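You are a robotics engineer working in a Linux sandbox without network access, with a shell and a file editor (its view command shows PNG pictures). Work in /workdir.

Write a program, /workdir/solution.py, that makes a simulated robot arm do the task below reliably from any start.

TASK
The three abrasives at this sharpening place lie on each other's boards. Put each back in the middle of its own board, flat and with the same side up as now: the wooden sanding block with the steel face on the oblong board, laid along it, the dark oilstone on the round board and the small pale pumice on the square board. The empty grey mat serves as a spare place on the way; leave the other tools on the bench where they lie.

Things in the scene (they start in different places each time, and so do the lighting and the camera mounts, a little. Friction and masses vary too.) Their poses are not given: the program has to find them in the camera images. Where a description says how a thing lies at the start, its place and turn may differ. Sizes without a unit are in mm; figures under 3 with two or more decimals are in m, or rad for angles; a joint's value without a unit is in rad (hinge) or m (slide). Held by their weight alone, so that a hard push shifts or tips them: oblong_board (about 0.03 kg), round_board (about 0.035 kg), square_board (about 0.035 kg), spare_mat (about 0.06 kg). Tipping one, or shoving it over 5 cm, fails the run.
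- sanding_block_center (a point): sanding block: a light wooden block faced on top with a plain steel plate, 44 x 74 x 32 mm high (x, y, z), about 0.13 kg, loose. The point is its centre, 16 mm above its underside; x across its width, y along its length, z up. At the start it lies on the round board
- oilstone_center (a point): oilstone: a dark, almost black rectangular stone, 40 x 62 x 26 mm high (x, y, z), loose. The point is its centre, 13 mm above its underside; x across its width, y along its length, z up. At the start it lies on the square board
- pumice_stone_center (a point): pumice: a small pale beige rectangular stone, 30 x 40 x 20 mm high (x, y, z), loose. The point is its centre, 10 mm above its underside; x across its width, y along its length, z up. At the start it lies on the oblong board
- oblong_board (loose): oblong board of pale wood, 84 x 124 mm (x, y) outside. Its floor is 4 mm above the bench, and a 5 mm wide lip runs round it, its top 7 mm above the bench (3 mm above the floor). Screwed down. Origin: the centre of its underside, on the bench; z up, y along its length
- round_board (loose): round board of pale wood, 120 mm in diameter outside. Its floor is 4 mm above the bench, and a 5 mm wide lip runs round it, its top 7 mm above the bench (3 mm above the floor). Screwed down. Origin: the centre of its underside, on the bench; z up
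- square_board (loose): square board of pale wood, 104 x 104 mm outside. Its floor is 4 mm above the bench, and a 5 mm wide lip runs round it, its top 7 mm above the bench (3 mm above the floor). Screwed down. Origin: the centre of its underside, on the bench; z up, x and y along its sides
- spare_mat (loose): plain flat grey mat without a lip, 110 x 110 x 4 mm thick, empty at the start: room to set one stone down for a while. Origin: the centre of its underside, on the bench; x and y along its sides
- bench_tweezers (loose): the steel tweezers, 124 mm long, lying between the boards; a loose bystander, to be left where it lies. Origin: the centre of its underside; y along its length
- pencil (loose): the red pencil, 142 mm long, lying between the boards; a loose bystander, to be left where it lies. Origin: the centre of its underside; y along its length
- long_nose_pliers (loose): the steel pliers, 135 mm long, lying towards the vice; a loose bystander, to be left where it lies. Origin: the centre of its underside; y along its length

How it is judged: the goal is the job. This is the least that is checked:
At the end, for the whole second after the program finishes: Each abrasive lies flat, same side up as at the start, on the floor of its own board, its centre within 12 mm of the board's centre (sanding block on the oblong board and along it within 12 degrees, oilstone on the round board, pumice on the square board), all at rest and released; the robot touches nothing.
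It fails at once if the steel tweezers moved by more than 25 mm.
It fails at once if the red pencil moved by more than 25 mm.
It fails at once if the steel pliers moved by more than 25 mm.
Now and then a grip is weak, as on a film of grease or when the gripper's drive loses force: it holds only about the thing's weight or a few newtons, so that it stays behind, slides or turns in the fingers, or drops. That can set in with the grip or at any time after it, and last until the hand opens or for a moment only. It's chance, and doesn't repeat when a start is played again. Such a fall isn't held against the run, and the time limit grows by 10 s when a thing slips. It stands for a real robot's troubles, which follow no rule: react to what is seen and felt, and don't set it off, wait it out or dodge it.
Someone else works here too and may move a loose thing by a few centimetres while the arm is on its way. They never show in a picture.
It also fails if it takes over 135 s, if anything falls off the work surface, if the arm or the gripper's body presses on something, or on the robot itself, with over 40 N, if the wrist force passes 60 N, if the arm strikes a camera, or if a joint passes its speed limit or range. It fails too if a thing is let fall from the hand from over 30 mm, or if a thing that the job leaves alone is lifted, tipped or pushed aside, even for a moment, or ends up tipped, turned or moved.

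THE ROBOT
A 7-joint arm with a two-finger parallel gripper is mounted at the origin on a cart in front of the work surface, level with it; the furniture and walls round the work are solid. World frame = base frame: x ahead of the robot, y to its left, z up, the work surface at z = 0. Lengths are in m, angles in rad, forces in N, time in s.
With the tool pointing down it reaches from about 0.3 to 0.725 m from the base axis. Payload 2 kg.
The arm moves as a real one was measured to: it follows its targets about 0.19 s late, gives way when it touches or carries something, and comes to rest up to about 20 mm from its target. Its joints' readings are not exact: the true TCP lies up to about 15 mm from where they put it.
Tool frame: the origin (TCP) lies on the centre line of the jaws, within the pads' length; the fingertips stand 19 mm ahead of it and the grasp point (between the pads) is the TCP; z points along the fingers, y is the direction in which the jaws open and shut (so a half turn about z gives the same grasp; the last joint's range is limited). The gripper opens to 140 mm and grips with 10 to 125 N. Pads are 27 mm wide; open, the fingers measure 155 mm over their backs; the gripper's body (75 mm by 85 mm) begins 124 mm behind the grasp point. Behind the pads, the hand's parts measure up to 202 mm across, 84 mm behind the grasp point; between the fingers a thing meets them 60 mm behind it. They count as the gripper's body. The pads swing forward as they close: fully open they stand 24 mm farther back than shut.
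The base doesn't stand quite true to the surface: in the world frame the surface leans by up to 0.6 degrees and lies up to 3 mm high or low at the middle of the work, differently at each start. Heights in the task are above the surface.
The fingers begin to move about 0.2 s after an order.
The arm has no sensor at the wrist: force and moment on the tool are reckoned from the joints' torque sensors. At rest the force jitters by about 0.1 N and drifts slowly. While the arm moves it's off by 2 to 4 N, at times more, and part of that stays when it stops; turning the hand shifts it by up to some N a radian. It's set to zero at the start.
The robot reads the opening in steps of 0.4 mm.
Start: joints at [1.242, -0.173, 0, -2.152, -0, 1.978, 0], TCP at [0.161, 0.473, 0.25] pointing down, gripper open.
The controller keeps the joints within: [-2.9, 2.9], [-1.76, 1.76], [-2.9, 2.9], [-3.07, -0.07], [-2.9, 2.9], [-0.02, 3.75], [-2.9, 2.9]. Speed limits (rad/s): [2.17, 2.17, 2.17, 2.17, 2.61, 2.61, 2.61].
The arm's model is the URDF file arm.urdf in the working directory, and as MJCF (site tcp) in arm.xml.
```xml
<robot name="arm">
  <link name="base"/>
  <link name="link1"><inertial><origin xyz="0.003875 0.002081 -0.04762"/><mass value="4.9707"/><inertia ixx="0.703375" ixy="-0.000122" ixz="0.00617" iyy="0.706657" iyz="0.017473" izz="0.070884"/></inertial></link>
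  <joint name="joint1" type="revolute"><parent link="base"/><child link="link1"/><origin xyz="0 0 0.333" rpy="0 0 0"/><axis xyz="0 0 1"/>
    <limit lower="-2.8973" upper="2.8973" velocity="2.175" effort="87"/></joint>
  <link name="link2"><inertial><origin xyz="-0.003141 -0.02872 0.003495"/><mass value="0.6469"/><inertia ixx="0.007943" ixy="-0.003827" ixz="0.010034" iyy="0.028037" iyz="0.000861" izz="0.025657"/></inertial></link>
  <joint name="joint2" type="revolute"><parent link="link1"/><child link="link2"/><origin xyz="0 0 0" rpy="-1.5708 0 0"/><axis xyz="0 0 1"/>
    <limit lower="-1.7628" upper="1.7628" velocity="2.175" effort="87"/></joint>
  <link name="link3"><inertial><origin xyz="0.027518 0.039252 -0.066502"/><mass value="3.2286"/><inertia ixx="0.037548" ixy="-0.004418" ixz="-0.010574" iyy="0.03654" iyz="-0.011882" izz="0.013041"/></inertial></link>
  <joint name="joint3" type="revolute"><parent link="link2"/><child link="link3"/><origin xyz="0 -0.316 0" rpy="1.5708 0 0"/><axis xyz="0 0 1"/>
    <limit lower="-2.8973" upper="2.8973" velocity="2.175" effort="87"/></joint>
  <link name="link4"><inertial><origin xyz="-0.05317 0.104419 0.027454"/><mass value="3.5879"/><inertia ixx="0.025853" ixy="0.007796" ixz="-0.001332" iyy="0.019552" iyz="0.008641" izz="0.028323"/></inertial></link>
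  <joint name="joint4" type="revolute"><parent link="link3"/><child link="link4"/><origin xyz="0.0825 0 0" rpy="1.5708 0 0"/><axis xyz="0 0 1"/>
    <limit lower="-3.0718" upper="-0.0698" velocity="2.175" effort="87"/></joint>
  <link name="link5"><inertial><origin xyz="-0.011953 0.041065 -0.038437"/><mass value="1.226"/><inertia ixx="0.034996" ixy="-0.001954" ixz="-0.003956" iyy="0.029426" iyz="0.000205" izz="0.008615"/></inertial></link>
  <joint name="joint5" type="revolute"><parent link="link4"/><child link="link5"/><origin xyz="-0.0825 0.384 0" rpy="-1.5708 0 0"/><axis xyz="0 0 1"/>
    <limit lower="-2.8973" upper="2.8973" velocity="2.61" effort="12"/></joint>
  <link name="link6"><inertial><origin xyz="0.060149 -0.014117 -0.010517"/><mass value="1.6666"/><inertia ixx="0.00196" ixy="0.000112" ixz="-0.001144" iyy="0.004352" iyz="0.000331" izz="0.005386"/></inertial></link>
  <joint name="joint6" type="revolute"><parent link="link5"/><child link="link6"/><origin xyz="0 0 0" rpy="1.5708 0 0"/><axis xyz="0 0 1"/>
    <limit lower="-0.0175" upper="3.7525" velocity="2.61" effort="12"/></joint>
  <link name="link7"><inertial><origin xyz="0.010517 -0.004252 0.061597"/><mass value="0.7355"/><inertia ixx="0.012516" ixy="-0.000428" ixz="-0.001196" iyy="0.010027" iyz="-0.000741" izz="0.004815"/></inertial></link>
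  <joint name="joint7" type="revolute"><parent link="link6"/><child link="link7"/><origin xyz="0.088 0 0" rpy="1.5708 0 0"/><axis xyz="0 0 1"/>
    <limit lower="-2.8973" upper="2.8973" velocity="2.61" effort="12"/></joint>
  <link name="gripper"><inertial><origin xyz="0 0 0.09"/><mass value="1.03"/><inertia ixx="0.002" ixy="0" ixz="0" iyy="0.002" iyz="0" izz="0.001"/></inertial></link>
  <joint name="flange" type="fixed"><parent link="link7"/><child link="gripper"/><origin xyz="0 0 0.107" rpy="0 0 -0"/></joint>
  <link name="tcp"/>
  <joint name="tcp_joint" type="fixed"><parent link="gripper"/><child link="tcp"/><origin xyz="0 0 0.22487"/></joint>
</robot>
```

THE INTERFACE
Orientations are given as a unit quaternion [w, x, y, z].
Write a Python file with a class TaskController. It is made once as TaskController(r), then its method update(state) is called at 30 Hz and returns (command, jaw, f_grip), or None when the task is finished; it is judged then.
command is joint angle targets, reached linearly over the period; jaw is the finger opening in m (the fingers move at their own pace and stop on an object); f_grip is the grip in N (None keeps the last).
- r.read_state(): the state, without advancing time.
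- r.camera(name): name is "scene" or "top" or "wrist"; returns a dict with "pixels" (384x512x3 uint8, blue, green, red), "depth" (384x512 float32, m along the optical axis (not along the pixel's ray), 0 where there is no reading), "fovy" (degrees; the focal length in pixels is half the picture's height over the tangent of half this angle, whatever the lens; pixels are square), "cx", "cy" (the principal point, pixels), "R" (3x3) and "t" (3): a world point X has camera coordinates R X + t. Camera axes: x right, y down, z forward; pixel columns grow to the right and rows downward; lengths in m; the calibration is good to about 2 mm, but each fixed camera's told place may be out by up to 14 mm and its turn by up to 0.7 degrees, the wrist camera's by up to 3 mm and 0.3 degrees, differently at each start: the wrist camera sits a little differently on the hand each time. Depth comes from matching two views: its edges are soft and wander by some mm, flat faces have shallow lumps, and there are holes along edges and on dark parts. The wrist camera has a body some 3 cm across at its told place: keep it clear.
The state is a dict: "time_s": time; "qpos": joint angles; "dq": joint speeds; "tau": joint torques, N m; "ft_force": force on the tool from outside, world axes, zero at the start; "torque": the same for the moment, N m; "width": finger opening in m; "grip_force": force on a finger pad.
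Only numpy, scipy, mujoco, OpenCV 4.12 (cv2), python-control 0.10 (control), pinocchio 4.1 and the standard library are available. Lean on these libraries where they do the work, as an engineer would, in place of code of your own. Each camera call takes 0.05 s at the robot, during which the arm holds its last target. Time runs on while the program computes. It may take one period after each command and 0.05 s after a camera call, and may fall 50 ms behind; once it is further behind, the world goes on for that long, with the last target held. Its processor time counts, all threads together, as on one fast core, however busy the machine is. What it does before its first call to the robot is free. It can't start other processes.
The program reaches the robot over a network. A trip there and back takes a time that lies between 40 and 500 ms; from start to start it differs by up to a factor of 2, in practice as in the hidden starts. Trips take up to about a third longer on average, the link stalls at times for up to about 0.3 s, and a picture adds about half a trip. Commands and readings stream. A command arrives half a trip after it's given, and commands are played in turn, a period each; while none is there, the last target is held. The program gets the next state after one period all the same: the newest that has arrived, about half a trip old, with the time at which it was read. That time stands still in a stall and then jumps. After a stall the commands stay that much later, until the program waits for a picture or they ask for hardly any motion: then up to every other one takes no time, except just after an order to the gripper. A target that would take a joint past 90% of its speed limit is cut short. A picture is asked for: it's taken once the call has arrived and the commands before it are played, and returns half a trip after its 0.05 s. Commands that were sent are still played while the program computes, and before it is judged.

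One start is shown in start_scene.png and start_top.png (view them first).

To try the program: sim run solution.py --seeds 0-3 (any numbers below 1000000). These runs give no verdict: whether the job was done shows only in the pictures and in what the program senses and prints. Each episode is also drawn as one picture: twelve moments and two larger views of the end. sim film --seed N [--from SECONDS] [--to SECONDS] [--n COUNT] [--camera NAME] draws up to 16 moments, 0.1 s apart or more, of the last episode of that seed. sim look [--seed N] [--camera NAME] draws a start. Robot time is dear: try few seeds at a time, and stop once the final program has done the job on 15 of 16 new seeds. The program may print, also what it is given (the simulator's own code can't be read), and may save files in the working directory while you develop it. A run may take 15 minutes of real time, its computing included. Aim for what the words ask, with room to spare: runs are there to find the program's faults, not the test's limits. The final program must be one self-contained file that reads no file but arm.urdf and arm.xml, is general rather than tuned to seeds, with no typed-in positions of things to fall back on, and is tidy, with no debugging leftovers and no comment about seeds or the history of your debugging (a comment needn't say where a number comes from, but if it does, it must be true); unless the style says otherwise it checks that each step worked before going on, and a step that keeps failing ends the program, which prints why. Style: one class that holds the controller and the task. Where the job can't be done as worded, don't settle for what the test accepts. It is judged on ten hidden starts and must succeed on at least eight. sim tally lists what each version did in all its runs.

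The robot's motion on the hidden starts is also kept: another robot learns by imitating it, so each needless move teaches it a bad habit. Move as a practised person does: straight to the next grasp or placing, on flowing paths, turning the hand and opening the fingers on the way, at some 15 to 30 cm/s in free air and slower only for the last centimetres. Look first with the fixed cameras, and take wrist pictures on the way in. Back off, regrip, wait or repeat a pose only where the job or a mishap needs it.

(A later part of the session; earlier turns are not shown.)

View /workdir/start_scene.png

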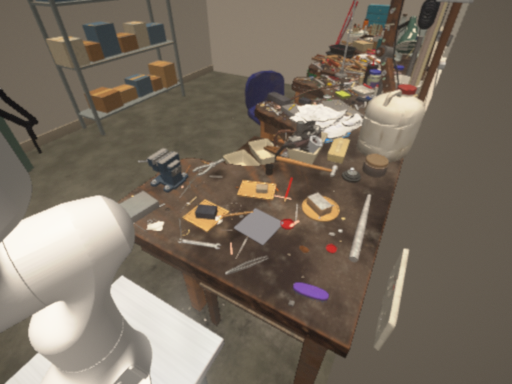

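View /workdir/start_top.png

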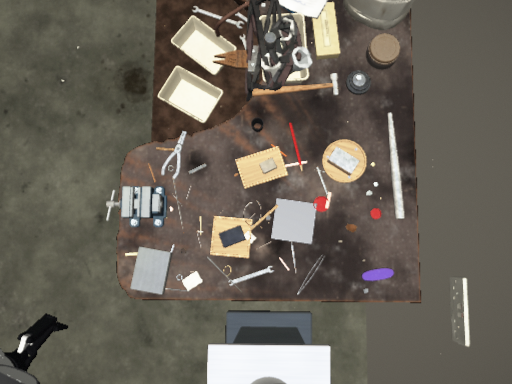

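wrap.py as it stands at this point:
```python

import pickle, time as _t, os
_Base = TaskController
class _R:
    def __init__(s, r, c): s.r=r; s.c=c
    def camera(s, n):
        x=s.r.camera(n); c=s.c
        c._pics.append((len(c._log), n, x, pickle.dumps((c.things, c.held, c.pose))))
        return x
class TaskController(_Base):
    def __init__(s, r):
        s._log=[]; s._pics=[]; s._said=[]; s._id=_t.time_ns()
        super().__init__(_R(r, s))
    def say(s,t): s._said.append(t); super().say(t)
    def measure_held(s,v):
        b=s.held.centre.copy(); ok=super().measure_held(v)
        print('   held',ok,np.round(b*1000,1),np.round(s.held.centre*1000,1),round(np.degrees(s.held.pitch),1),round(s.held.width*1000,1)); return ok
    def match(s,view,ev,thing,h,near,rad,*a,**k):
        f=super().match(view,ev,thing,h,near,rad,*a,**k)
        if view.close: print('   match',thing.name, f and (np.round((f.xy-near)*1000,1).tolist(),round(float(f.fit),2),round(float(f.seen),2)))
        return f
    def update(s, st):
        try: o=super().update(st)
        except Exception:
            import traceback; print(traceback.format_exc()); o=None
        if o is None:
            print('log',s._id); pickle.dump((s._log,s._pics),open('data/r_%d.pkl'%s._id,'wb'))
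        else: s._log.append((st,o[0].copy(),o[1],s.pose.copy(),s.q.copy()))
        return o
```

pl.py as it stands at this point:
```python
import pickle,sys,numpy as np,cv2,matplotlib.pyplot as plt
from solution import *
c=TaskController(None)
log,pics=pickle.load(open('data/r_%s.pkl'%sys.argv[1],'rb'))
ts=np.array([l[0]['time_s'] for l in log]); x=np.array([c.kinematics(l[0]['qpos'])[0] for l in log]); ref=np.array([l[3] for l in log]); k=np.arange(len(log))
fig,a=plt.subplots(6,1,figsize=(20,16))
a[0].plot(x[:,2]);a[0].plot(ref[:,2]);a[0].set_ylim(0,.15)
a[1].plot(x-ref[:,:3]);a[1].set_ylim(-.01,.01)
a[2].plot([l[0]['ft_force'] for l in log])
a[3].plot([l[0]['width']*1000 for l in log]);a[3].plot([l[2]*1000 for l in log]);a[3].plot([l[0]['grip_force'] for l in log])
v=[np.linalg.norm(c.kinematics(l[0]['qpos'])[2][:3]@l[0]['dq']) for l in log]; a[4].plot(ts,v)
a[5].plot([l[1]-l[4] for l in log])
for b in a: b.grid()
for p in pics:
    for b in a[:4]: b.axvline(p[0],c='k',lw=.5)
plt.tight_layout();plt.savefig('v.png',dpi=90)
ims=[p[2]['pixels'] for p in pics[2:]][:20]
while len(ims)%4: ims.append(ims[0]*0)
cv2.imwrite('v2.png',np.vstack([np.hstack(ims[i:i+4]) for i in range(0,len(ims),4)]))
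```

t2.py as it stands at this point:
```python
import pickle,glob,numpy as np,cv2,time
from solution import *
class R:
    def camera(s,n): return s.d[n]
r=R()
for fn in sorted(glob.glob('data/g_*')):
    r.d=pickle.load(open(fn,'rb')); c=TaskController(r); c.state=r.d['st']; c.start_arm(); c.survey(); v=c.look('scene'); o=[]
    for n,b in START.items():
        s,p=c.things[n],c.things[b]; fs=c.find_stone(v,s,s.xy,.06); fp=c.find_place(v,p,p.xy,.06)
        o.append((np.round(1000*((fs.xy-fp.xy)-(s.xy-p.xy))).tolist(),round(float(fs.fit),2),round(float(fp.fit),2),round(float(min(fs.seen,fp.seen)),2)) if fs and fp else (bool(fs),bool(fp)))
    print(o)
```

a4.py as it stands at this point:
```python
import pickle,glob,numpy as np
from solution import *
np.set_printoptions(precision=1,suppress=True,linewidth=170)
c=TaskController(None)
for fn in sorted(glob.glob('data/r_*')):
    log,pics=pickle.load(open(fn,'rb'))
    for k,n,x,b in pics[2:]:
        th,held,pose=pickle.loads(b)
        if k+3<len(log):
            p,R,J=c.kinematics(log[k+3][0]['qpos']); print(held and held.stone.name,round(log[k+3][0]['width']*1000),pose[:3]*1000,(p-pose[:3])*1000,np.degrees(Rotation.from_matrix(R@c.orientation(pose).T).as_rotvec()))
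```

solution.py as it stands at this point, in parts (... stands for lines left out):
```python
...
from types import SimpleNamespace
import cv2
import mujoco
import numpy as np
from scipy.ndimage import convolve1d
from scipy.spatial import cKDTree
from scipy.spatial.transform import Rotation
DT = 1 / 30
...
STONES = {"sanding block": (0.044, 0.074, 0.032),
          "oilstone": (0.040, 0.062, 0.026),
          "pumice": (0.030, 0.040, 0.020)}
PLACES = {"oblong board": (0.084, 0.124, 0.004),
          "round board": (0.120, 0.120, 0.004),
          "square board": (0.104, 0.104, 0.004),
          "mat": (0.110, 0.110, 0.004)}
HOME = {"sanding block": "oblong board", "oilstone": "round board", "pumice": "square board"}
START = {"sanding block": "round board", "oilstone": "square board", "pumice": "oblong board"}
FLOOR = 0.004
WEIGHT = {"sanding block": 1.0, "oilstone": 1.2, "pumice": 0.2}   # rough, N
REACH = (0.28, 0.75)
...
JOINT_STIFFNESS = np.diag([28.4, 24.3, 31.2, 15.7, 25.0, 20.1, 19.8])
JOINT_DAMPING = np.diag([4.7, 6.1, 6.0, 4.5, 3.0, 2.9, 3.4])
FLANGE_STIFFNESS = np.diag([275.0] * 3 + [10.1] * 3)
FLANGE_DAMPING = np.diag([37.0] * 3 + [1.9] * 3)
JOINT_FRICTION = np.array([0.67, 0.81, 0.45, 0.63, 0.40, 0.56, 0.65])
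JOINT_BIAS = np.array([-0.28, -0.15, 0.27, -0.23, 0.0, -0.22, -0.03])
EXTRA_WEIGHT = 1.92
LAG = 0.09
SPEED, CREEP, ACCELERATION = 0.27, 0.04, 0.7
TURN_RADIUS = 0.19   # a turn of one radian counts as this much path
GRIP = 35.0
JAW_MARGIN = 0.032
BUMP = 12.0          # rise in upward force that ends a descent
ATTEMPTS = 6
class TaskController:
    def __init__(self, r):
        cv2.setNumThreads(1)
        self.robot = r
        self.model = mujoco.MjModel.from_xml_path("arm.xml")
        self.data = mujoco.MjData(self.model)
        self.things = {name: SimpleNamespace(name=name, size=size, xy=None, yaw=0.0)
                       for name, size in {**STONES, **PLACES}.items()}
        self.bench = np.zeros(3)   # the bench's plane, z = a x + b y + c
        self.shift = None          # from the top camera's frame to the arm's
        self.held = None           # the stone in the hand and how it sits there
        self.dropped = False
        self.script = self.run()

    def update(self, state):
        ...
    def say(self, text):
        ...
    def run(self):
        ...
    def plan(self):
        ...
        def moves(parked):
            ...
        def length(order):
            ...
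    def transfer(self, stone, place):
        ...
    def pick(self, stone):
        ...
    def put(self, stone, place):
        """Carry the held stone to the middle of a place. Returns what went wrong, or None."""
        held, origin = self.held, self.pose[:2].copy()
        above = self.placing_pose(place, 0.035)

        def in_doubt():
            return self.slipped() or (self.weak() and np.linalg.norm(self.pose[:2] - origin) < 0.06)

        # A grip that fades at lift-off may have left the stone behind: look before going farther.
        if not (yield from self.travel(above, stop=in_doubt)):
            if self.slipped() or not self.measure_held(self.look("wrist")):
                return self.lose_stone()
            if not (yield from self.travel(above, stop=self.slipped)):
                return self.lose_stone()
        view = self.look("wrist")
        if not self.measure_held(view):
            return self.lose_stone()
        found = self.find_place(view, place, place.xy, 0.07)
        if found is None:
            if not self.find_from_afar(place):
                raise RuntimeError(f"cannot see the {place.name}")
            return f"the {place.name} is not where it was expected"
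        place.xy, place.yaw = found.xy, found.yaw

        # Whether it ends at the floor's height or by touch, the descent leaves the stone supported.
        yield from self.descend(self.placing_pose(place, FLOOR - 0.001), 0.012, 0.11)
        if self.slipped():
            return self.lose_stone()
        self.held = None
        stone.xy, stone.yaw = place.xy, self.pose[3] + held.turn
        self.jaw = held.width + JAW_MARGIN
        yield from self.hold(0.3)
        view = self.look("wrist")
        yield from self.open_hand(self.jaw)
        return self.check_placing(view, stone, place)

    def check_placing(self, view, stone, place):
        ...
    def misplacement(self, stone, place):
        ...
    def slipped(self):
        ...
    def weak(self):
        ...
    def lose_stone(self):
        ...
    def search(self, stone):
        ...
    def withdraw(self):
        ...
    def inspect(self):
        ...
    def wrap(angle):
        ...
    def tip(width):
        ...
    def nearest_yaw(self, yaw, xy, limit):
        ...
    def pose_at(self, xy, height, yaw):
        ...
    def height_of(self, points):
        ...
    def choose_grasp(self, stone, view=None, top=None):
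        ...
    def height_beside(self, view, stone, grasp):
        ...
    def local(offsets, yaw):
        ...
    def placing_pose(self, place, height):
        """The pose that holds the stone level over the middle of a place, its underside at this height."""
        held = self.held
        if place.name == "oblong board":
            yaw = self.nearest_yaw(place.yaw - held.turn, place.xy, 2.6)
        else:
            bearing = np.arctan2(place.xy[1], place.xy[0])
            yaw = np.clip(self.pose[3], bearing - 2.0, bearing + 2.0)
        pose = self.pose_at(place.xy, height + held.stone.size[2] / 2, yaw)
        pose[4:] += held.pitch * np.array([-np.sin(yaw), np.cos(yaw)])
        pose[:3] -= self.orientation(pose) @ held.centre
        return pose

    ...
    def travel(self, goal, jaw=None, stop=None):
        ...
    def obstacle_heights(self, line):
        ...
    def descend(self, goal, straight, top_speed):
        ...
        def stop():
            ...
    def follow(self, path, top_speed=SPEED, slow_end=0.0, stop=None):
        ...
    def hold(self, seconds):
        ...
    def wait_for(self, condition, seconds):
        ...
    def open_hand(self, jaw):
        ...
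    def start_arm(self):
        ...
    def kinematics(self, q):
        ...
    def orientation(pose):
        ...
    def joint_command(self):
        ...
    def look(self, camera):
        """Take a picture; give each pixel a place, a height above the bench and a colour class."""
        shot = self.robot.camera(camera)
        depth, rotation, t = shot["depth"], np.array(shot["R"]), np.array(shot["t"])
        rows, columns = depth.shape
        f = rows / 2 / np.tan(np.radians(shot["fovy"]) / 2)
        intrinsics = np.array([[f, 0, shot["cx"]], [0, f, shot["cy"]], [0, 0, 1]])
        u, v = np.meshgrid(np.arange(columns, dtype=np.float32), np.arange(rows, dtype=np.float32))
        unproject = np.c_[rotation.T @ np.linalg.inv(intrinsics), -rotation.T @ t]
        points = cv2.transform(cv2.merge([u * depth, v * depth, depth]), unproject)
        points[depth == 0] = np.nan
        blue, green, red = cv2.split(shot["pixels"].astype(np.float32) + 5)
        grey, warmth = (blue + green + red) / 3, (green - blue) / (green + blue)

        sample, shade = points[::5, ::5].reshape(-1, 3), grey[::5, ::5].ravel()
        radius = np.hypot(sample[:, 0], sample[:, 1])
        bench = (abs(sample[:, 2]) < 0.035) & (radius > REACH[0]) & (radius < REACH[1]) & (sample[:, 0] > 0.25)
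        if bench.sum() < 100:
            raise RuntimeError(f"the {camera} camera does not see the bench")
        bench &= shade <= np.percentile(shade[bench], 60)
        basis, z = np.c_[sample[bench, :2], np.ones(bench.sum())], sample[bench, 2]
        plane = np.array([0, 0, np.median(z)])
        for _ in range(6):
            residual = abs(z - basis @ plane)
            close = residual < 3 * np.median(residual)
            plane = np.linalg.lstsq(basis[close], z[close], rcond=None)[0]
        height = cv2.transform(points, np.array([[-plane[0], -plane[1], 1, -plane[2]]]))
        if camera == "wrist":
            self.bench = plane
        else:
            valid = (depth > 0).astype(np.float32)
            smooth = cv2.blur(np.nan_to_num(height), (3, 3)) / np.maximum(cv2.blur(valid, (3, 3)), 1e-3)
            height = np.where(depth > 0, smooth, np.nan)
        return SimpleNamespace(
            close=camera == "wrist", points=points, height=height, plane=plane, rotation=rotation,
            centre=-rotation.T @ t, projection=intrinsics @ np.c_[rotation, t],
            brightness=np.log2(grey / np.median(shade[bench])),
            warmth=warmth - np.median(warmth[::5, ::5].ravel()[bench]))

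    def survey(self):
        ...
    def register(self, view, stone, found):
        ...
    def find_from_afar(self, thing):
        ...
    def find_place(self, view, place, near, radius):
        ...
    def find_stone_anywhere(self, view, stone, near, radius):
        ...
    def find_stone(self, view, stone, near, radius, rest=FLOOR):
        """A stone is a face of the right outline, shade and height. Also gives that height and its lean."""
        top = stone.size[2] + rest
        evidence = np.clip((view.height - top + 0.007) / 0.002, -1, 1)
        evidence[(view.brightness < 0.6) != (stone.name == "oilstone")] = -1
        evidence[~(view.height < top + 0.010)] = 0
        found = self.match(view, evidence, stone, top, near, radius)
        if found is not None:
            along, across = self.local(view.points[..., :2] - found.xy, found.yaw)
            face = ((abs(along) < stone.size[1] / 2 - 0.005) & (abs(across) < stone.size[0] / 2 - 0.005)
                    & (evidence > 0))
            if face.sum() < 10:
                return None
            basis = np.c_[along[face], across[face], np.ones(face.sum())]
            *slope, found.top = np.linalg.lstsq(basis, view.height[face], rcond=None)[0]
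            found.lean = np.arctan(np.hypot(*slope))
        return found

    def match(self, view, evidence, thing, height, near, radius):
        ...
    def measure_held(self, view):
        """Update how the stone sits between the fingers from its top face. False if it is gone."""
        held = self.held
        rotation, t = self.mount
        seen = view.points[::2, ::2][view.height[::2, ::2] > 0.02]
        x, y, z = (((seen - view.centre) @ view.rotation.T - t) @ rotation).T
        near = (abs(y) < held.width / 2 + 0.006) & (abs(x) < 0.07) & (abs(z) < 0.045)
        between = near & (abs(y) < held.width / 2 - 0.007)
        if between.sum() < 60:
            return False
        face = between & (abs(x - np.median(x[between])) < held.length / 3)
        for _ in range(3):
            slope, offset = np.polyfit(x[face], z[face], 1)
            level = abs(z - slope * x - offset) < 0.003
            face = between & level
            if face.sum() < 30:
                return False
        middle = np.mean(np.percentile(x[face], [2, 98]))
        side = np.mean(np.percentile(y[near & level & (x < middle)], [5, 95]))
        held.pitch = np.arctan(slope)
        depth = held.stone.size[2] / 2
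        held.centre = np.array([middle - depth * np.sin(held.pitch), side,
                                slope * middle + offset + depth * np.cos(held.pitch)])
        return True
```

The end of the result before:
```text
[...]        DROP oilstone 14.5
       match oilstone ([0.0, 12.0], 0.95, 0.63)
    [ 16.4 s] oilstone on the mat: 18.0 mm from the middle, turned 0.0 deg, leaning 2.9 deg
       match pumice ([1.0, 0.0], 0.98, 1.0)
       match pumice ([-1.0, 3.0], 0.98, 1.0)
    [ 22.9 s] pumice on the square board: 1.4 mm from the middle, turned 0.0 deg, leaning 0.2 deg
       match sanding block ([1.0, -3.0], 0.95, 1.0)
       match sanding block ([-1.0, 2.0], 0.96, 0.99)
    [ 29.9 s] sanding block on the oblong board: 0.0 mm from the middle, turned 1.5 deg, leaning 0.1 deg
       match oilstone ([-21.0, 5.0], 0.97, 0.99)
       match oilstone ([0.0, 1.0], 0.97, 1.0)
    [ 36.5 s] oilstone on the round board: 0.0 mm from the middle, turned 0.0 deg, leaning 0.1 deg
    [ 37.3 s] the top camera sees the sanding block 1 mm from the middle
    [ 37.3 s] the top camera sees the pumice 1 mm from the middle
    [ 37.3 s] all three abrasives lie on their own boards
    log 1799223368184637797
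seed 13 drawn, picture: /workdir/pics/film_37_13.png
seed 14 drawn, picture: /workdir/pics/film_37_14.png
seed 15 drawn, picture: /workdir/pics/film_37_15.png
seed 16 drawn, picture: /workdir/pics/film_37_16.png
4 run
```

```bash
cd /workdir; python3 - <<'E'
s=open('solution.py').read()
def rep(a,b):
    global s
    assert s.count(a)==1,a
    s=s.replace(a,b)
def between(a,b,new):
    global s
    i=s.index(a); j=s.index(b,i); s=s[:i]+new+s[j:]
between('        above = self.placing_pose','        found = self.find_place(view, place, place.xy, 0.07)\n        if found is None:','''
        def fading():
            return self.weak() and np.linalg.norm(self.pose[:2] - origin) < 0.06

        # A grip that fades at lift-off may have left the stone behind: look before going farther.
        for stop in (lambda: self.slipped() or fading(), self.slipped):
            arrived = yield from self.travel(self.placing_pose(place, 0.035), stop=stop)
            view = None if self.slipped() else self.look("wrist")
            if self.slipped():
                return self.lose_stone()
            self.measure_held(view)
            if arrived:
                break
''')
rep('''        shot = self.robot.camera(camera)
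''','''        shot = self.robot.camera(camera)
        self.state = self.robot.read_state()
''')
rep("from its top face. False if it is gone.","from its top face, if that can be seen.")
rep('''        if between.sum() < 60:
            return False''','''        if between.sum() < 60:
            return''')
rep('''        for _ in range(3):
            slope, offset = np.polyfit(x[face], z[face], 1)
            level = abs(z - slope * x - offset) < 0.003
            face = between & level
            if face.sum() < 30:
                return False
''','''        for _ in range(3):
            if face.sum() < 30:
                return
            slope, offset = np.polyfit(x[face], z[face], 1)
            level = abs(z - slope * x - offset) < 0.003
            face = between & level
        if face.sum() < 30:
            return
''')
rep('''depth * np.cos(held.pitch)])
        return True
''','''depth * np.cos(held.pitch)])
''')
rep("pose[4:] += held.pitch *","pose[4:] += np.clip(held.pitch, -0.5, 0.5) *")
rep('''        self.held = None           #''','''        self.held = None           #''')
open('solution.py','w').write(s)
w=open('wrap.py').read().replace("    def camera(s, n):","    def read_state(s): return s.r.read_state()\n    def camera(s, n):")
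open('wrap.py','w').write(w)
E
cat > inj2.py <<'E'

_W = TaskController
class TaskController(_W):
    """dev only: grasps with a tilted hand, and mislays the second stone unnoticed"""
    _k=0; _c=0
    def descend(s,goal,straight,v):
        if not s.held:
            s._k+=1; t=.3*(-1)**s._k; goal=goal.copy(); goal[4:]+=t*np.array([-np.sin(goal[3]),np.cos(goal[3])]); goal[2]+=.003; print('   TILT',t)
        elif s._c==1: goal=goal.copy(); goal[0]+=.022
        return (yield from super().descend(goal,straight,v))
    def check_placing(s,*a):
        s._c+=1; r=super().check_placing(*a)
        return None if s._c==2 else r
E
cat solution.py wrap.py inj2.py > dev.py; sim run dev.py --seeds 17-18 > o.txt; grep -v "match" o.txt; python3 pl.py 1799223309063188221
```

View /workdir/v.png

```text
seed 17: ran (44.48 s, 0.33 s of it while the program computed)
  peaks (forces smoothed over 0.04 s; joint_speed as a share of its limit): {'wrist_N': 12.13, 'joint_speed': 0.57}
  printed:
       TILT -0.3
       held None [ 0.   0.  15.4] [-3.   0.2 15.7] 16.8 38.3
    [  9.4 s] oilstone on the mat: 3.2 mm from the middle, turned 0.0 deg, leaning 1.3 deg
       TILT 0.3
       held None [ 0.   0.  17.8] [ 3.5 -0.1 16.8] -17.1 37.9
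    [ 17.4 s] pumice on the square board: 26.0 mm from the middle, turned 0.0 deg, leaning 3.5 deg
       TILT -0.3
       held None [ 0.   0.  11.2] [-4.8  0.3 12.1] 17.0 42.6
    [ 25.7 s] sanding block on the oblong board: 5.4 mm from the middle, turned 1.5 deg, leaning 3.2 deg
       TILT 0.3
       held None [ 0.   0.  14.6] [ 3.3 -0.  12.9] -17.0 38.3
    [ 33.9 s] oilstone on the round board: 4.2 mm from the middle, turned 0.0 deg, leaning 1.1 deg
    [ 34.9 s] the top camera sees the sanding block 9 mm from the middle
    [ 35.2 s] the scene camera sees the pumice 20 mm from the middle
       TILT -0.3
       held None [ 0.   0.  16.7] [-1.3 -0.2 17.6] 12.9 37.9
    [ 41.9 s] pumice on the square board: 2.2 mm from the middle, turned 0.0 deg, leaning 0.1 deg
    [ 43.0 s] the top camera sees the sanding block 7 mm from the middle
    [ 43.0 s] the top camera sees the oilstone 4 mm from the middle
    [ 43.0 s] all three abrasives lie on their own boards
    log 1799223493332349948
seed 18: ran (46.11 s, 0.48 s of it while the program computed)
  peaks (forces smoothed over 0.04 s; joint_speed as a share of its limit): {'wrist_N': 11.05, 'joint_speed': 0.49}
  printed:
       TILT -0.3
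       held None [ 0.  0. 13.] [-8.9 -0.6 10.2] 17.2 42.6
    [ 11.0 s] sanding block on the mat: 7.8 mm from the middle, turned 0.0 deg, leaning 4.2 deg
       TILT 0.3
       held None [ 0.   0.  13.9] [ 3.6 -0.8 15.8] -17.3 38.3
    [ 19.5 s] oilstone on the round board: 21.5 mm from the middle, turned 0.0 deg, leaning 4.2 deg
       TILT -0.3
       held None [ 0.   0.  18.1] [-8.3 -0.4 14.7] 16.9 27.9
    [ 27.6 s] pumice on the square board: 3.6 mm from the middle, turned 0.0 deg, leaning 1.7 deg
       TILT 0.3
       held None [ 0.  0. 10.] [ 0.3 -0.2 12.7] -17.2 42.6
    [ 36.0 s] sanding block on the oblong board: 8.1 mm from the middle, turned 0.0 deg, leaning 2.6 deg
    [ 36.0 s] sanding block: badly placed
       TILT -0.3
       held None [ 0.   0.  10.8] [-5.6 -0.7  8.4] 17.0 42.6
    [ 43.1 s] sanding block on the oblong board: 3.6 mm from the middle, turned 6.0 deg, leaning 3.0 deg
    [ 44.3 s] the top camera sees the pumice 4 mm from the middle
    [ 44.7 s] the scene camera sees the oilstone 18 mm from the middle
    [ 44.7 s] all three abrasives lie on their own boards
    log 1799223493514216997
seed 17 drawn, picture: /workdir/pics/film_39_17.png
seed 18 drawn, picture: /workdir/pics/film_39_18.png
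2 run
```

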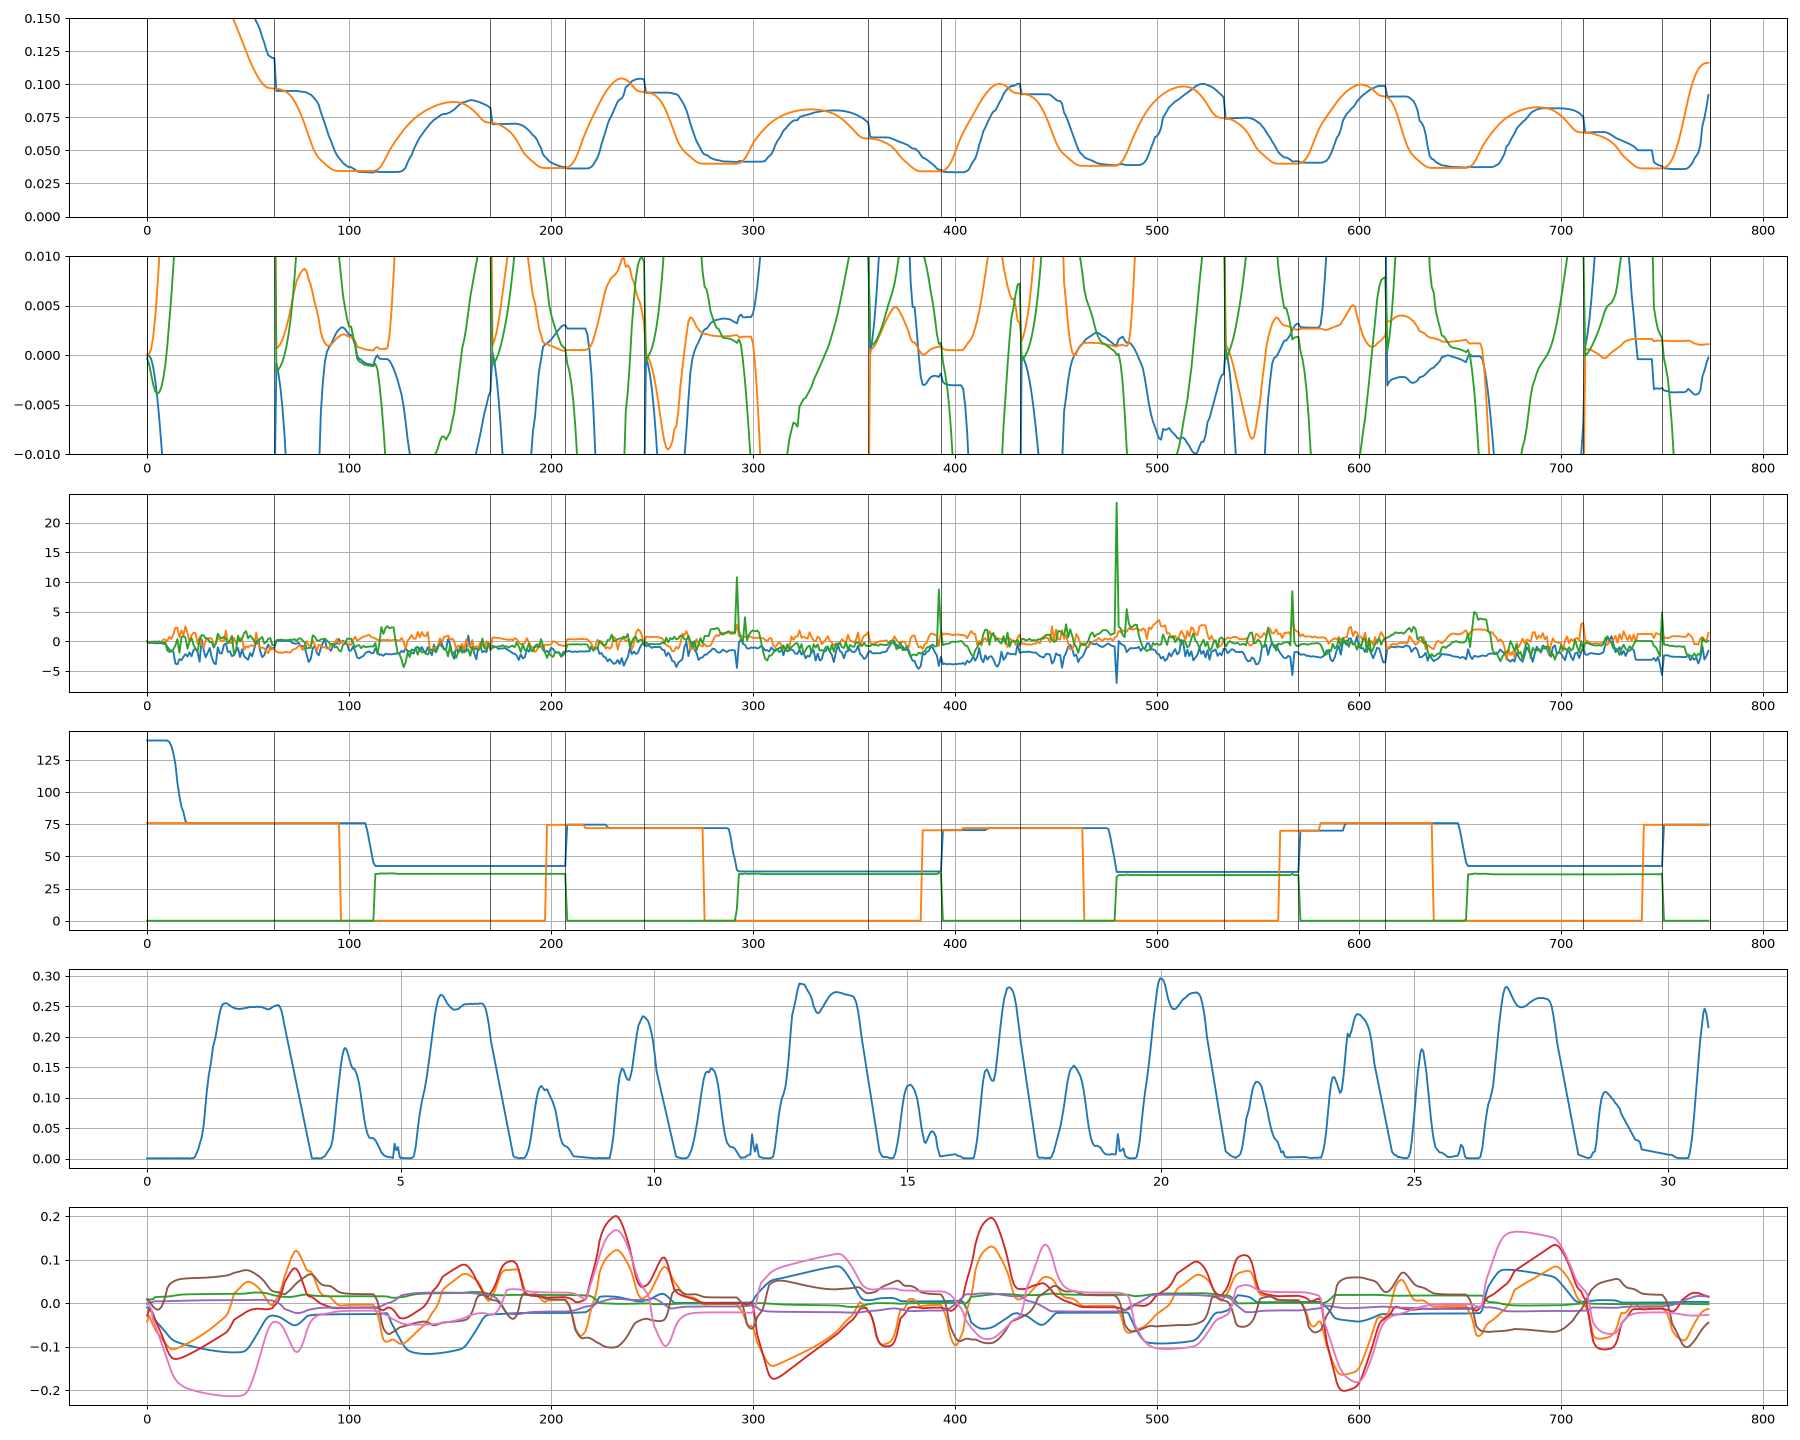

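```bash
cd /workdir; python3 - <<'E'
s=open('solution.py').read()
a="        found = self.match(view, evidence, stone, top, near, radius)\n"
assert a in s
s=s.replace(a,"        # The evidence takes in the upper rim of the sides, so the outline lies a little below the top.\n        found = self.match(view, evidence, stone, top - 0.005, near, radius)\n")
open('solution.py','w').write(s)
E
sed -i "s/    def camera(s,n): return s.d\[n\]/&\n    def read_state(s): return s.d['st']/" t1.py t2.py; python3 t2.py
cat > t3.py <<'E'
import pickle,sys,numpy as np,cv2
from solution import *
class R:
    def camera(s,n): return s.x
    def read_state(s): return {}
r=R(); c=TaskController(r)
log,pics=pickle.load(open('data/r_%s.pkl'%sys.argv[1],'rb')); ims=[]
for i in map(int,sys.argv[2:]):
    r.x=pics[i][2]; v=c.look('wrist'); print(v.plane)
    d=cv2.applyColorMap(np.clip(np.nan_to_num(v.height+.005)/.05*255,0,255).astype('u1'),cv2.COLORMAP_JET); ims.append(np.vstack([r.x['pixels'],d]))
cv2.imwrite('v.png',np.hstack(ims))
E
python3 t3.py 1799223493514216997 4 7 13 16
```

View /workdir/v.png

```text
[([-1.0, 1.0], 0.77, 0.69, 0.84), ([0.0, -2.0], 0.82, 0.7, 0.88), ([-4.0, 1.0], 0.9, 0.8, 0.95)]
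[([-2.0, 0.0], 0.84, 0.64, 0.85), ([-5.0, 1.0], 0.85, 0.64, 0.91), ([-7.0, 0.0], 0.78, 0.48, 0.99)]
[([-5.0, 0.0], 0.83, 0.73, 0.9), ([-4.0, 1.0], 0.87, 0.74, 0.88), ([1.0, 0.0], 0.91, 0.87, 1.0)]
[([2.0, 0.0], 0.77, 0.74, 0.76), ([-5.0, 0.0], 0.78, 0.68, 0.94), ([-1.0, 0.0], 0.86, 0.66, 1.0)]
[([-1.0, 2.0], 0.78, 0.73, 0.81), ([-3.0, 0.0], 0.83, 0.71, 0.94), ([-3.0, 0.0], 0.79, 0.73, 1.0)]
[([-3.0, 2.0], 0.85, 0.78, 0.88), ([-2.0, -2.0], 0.83, 0.64, 0.94), ([-2.0, 0.0], 0.86, 0.69, 1.0)]
[([-3.0, -3.0], 0.84, 0.84, 0.9), ([-3.0, 0.0], 0.83, 0.73, 0.86), ([-5.0, 0.0], 0.82, 0.66, 0.98)]
[([-1.0, 1.0], 0.9, 0.82, 0.91), ([-2.0, -2.0], 0.82, 0.69, 0.88), ([0.0, -3.0], 0.87, 0.69, 0.98)]
[([-2.0, 0.0], 0.8, 0.67, 0.82), ([-2.0, -1.0], 0.81, 0.64, 0.96), ([0.0, -4.0], 0.82, 0.82, 0.94)]
[([-2.0, -1.0], 0.89, 0.72, 0.86), ([-2.0, -2.0], 0.81, 0.71, 0.89), ([0.0, -1.0], 0.8, 0.56, 0.99)]
[([-3.0, 1.0], 0.73, 0.72, 0.86), ([-3.0, 2.0], 0.86, 0.71, 0.96), ([-2.0, 3.0], 0.79, 0.65, 0.99)]
[([-2.0, -1.0], 0.84, 0.78, 0.95), ([1.0, 0.0], 0.81, 0.61, 0.92), ([-3.0, -1.0], 0.79, 0.7, 0.95)]
[([-2.0, 1.0], 0.83, 0.74, 0.91), ([-3.0, -2.0], 0.86, 0.79, 0.95), ([1.0, 3.0], 0.83, 0.77, 0.99)]
[([-1.0, 0.0], 0.85, 0.71, 0.83), ([-1.0, 2.0], 0.78, 0.59, 0.85), ([-5.0, -1.0], 0.84, 0.6, 1.0)]
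[([-3.0, -2.0], 0.85, 0.78, 0.81), ([-3.0, 2.0], 0.68, 0.7, 0.81), ([-2.0, -2.0], 0.84, 0.67, 0.99)]
[([-3.0, 0.0], 0.72, 0.82, 0.76), ([-2.0, 1.0], 0.83, 0.73, 0.92), ([-2.0, 2.0], 0.84, 0.82, 0.98)]
[([-2.0, -3.0], 0.81, 0.8, 0.86), ([-1.0, -1.0], 0.83, 0.73, 0.92), ([-4.0, -2.0], 0.77, 0.65, 0.99)]
[([-1.0, -1.0], 0.73, 0.72, 0.76), ([-2.0, 2.0], 0.8, 0.64, 0.9), ([-2.0, -1.0], 0.85, 0.76, 0.97)]
[ 0.01991477 -0.01653151 -0.00240473]
[ 0.02672861 -0.01253444 -0.00578722]
[ 0.02763397 -0.01470266 -0.00803581]
[ 0.01242086 -0.02617526 -0.00402544]
```

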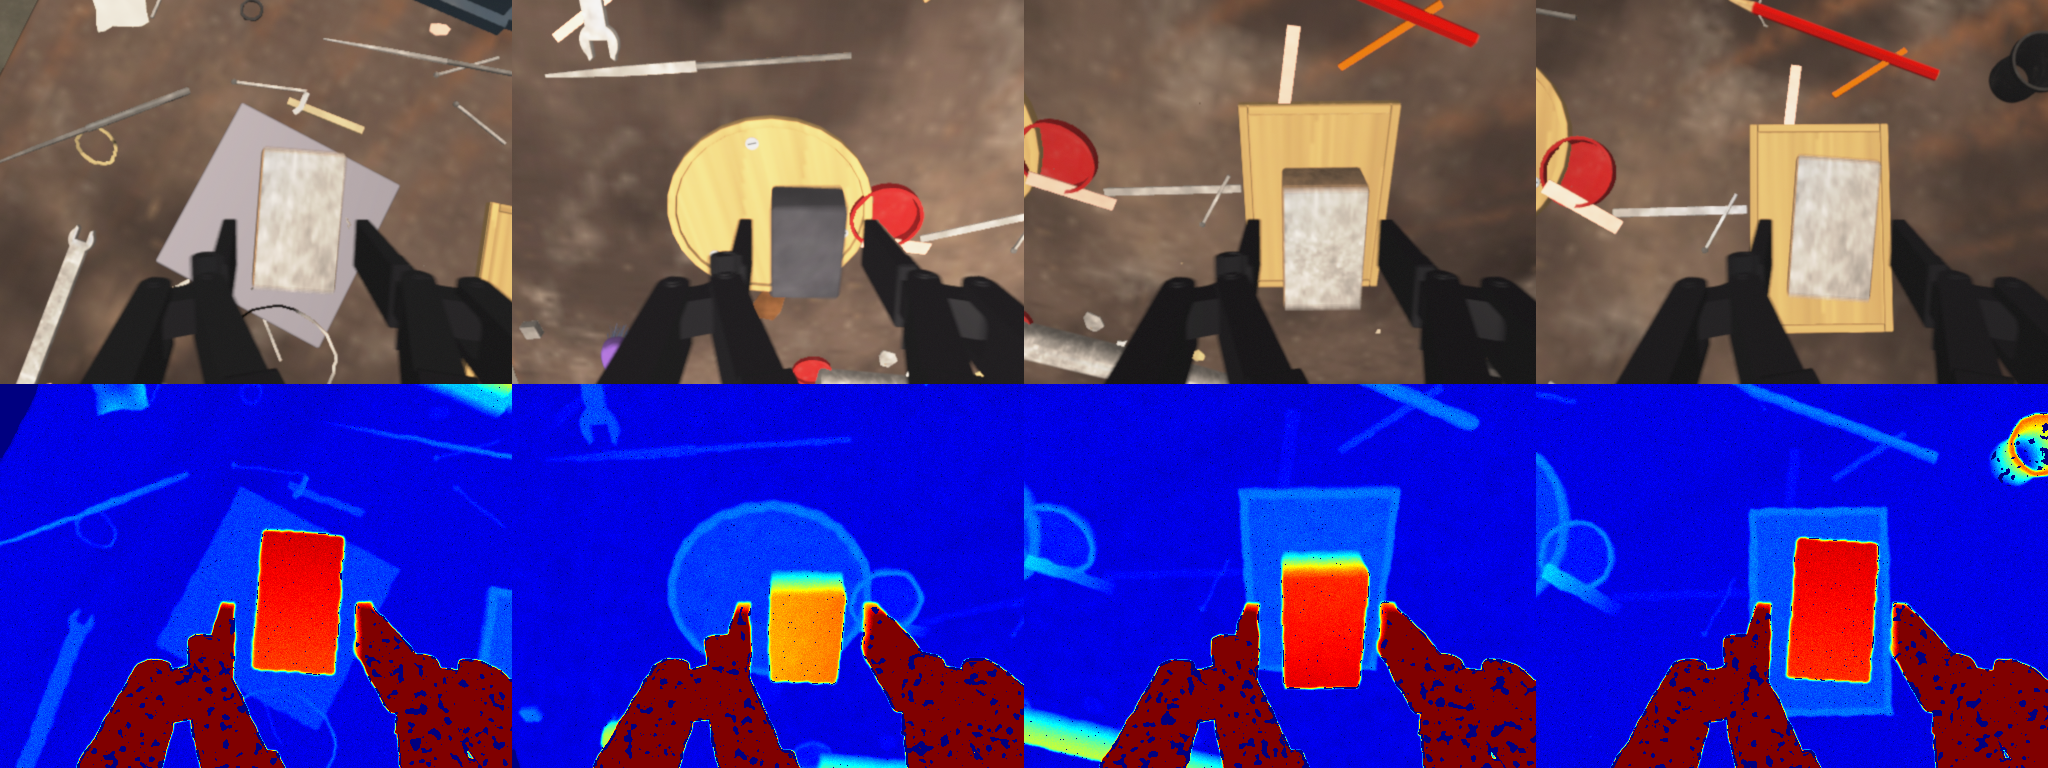

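```bash
cd /workdir; sed -i "s#sorted(glob.glob('data/r_\*'))#sorted(glob.glob('data/r_*'))[-2:]#" a4.py; python3 a4.py; python3 pl.py 1799223493514216997
```

View /workdir/v.png

```text
None 72 [444.  160.   97.7] [2.  1.5 0.6] [ 0.1 -0.2  0.3]
oilstone 38 [ 629.7 -135.    75.9] [1.9 2.6 0.8] [0.5 0.2 0.1]
None 70 [ 632.3 -131.9   40.1] [ 1.7  3.7 -0.4] [0.4 0.2 0. ]
None 72 [ 461.  -134.    88.8] [-2.4  0.7  0.3] [-0.  -0.3  0.2]
pumice 38 [460.8 151.2  66.3] [ 0.9 -0.7 -1.3] [-0.  -0.1 -0.4]
None 70 [479.  145.9  36.3] [-2.5 -1.   0.4] [-0.1 -0.   0. ]
None 76 [660.  140.   92.6] [0.7 2.1 0.2] [0.4 0.5 0.6]
sanding block 43 [ 453.8 -137.9   71.3] [-1.3  2.3  1.5] [ 0.3 -0.2  0.2]
None 75 [ 452.1 -133.9   38.5] [-2.1  4.3  0.6] [0.1 0.3 0.1]
None 72 [ 628.  -137.    92.1] [0.9 0.6 0. ] [ 0.2  0.4 -0.5]
oilstone 38 [661.8 133.2  67.5] [ 0.7 -0.6 -0.5] [ 0.  -0.1 -0.3]
None 70 [657.6 127.6  37.6] [-1.5 -2.1 -1. ] [ 0.   0.2 -0.3]
None 70 [657.6 127.6 117.6] [-1.8  1.7  1.5] [ 0.5  0.2 -0.1]
None 70 [657.6 127.6 117.6] [-1.8  1.7  1.5] [ 0.5  0.2 -0.1]
None 72 [503.  151.   89.9] [-2.8  0.4  1.2] [ 0.3  0.3 -0.7]
pumice 38 [482.7 153.   70. ] [-1.6  1.5 -3.3] [-0.1  1.1 -0.5]
None 70 [469.5 156.5  38.1] [1.1 3.6 0.2] [0.4 0.3 0. ]
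None 76 [ 455. -131.   97.] [ 2.3 -0.3  0.4] [-0.  -0.1 -0.3]
sanding block 43 [465.8 104.3  66.6] [ 2.9 -0.3  0.3] [-0.1 -0.1 -0.1]
None 75 [473.   98.3  34.1] [ 2.  -3.  -0.8] [-0.   0.2 -0.2]
None 72 [642.  132.   90.9] [0.6 0.8 0.2] [ 0.1  0.4 -0.6]
oilstone 38 [ 453.6 -149.8   71.8] [-0.1  1.3  2. ] [ 0.1 -0.4  0.2]
None 70 [ 474.3 -140.7   38.3] [0.8 2.7 0.3] [0.1 0.2 0.1]
None 62 [ 675.  -137.    98.3] [ 2.3 -0.6  0.6] [-0.   0.2  0.3]
pumice 28 [640.6 128.4  67.3] [ 1.  -1.4 -0.5] [-0.2 -0.1 -0.2]
None 60 [647.1 119.2  35.7] [ 1.2 -2.  -0.2] [-0.   0.1 -0.1]
None 76 [473.  112.   86.7] [-2.   0.   0.4] [ 0.2 -0.2 -0.3]
sanding block 43 [ 672.7 -132.9   77.7] [3.6 1.3 1.6] [ 0.3 -0.3  0.1]
None 75 [ 672.3 -129.9   41.8] [-2.   3.3 -2.7] [0.3 0.3 0.2]
None 76 [ 680.  -136.    94.7] [ 0.7  0.5 -1.3] [0.  0.3 0.7]
sanding block 43 [ 675.8 -128.8   72.6] [-0.6 -0.5 -0.3] [0.  0.5 0.6]
None 75 [ 675.6 -141.5   37.9] [ 1.6 -2.5 -1.1] [-0.  0. -0.]
```

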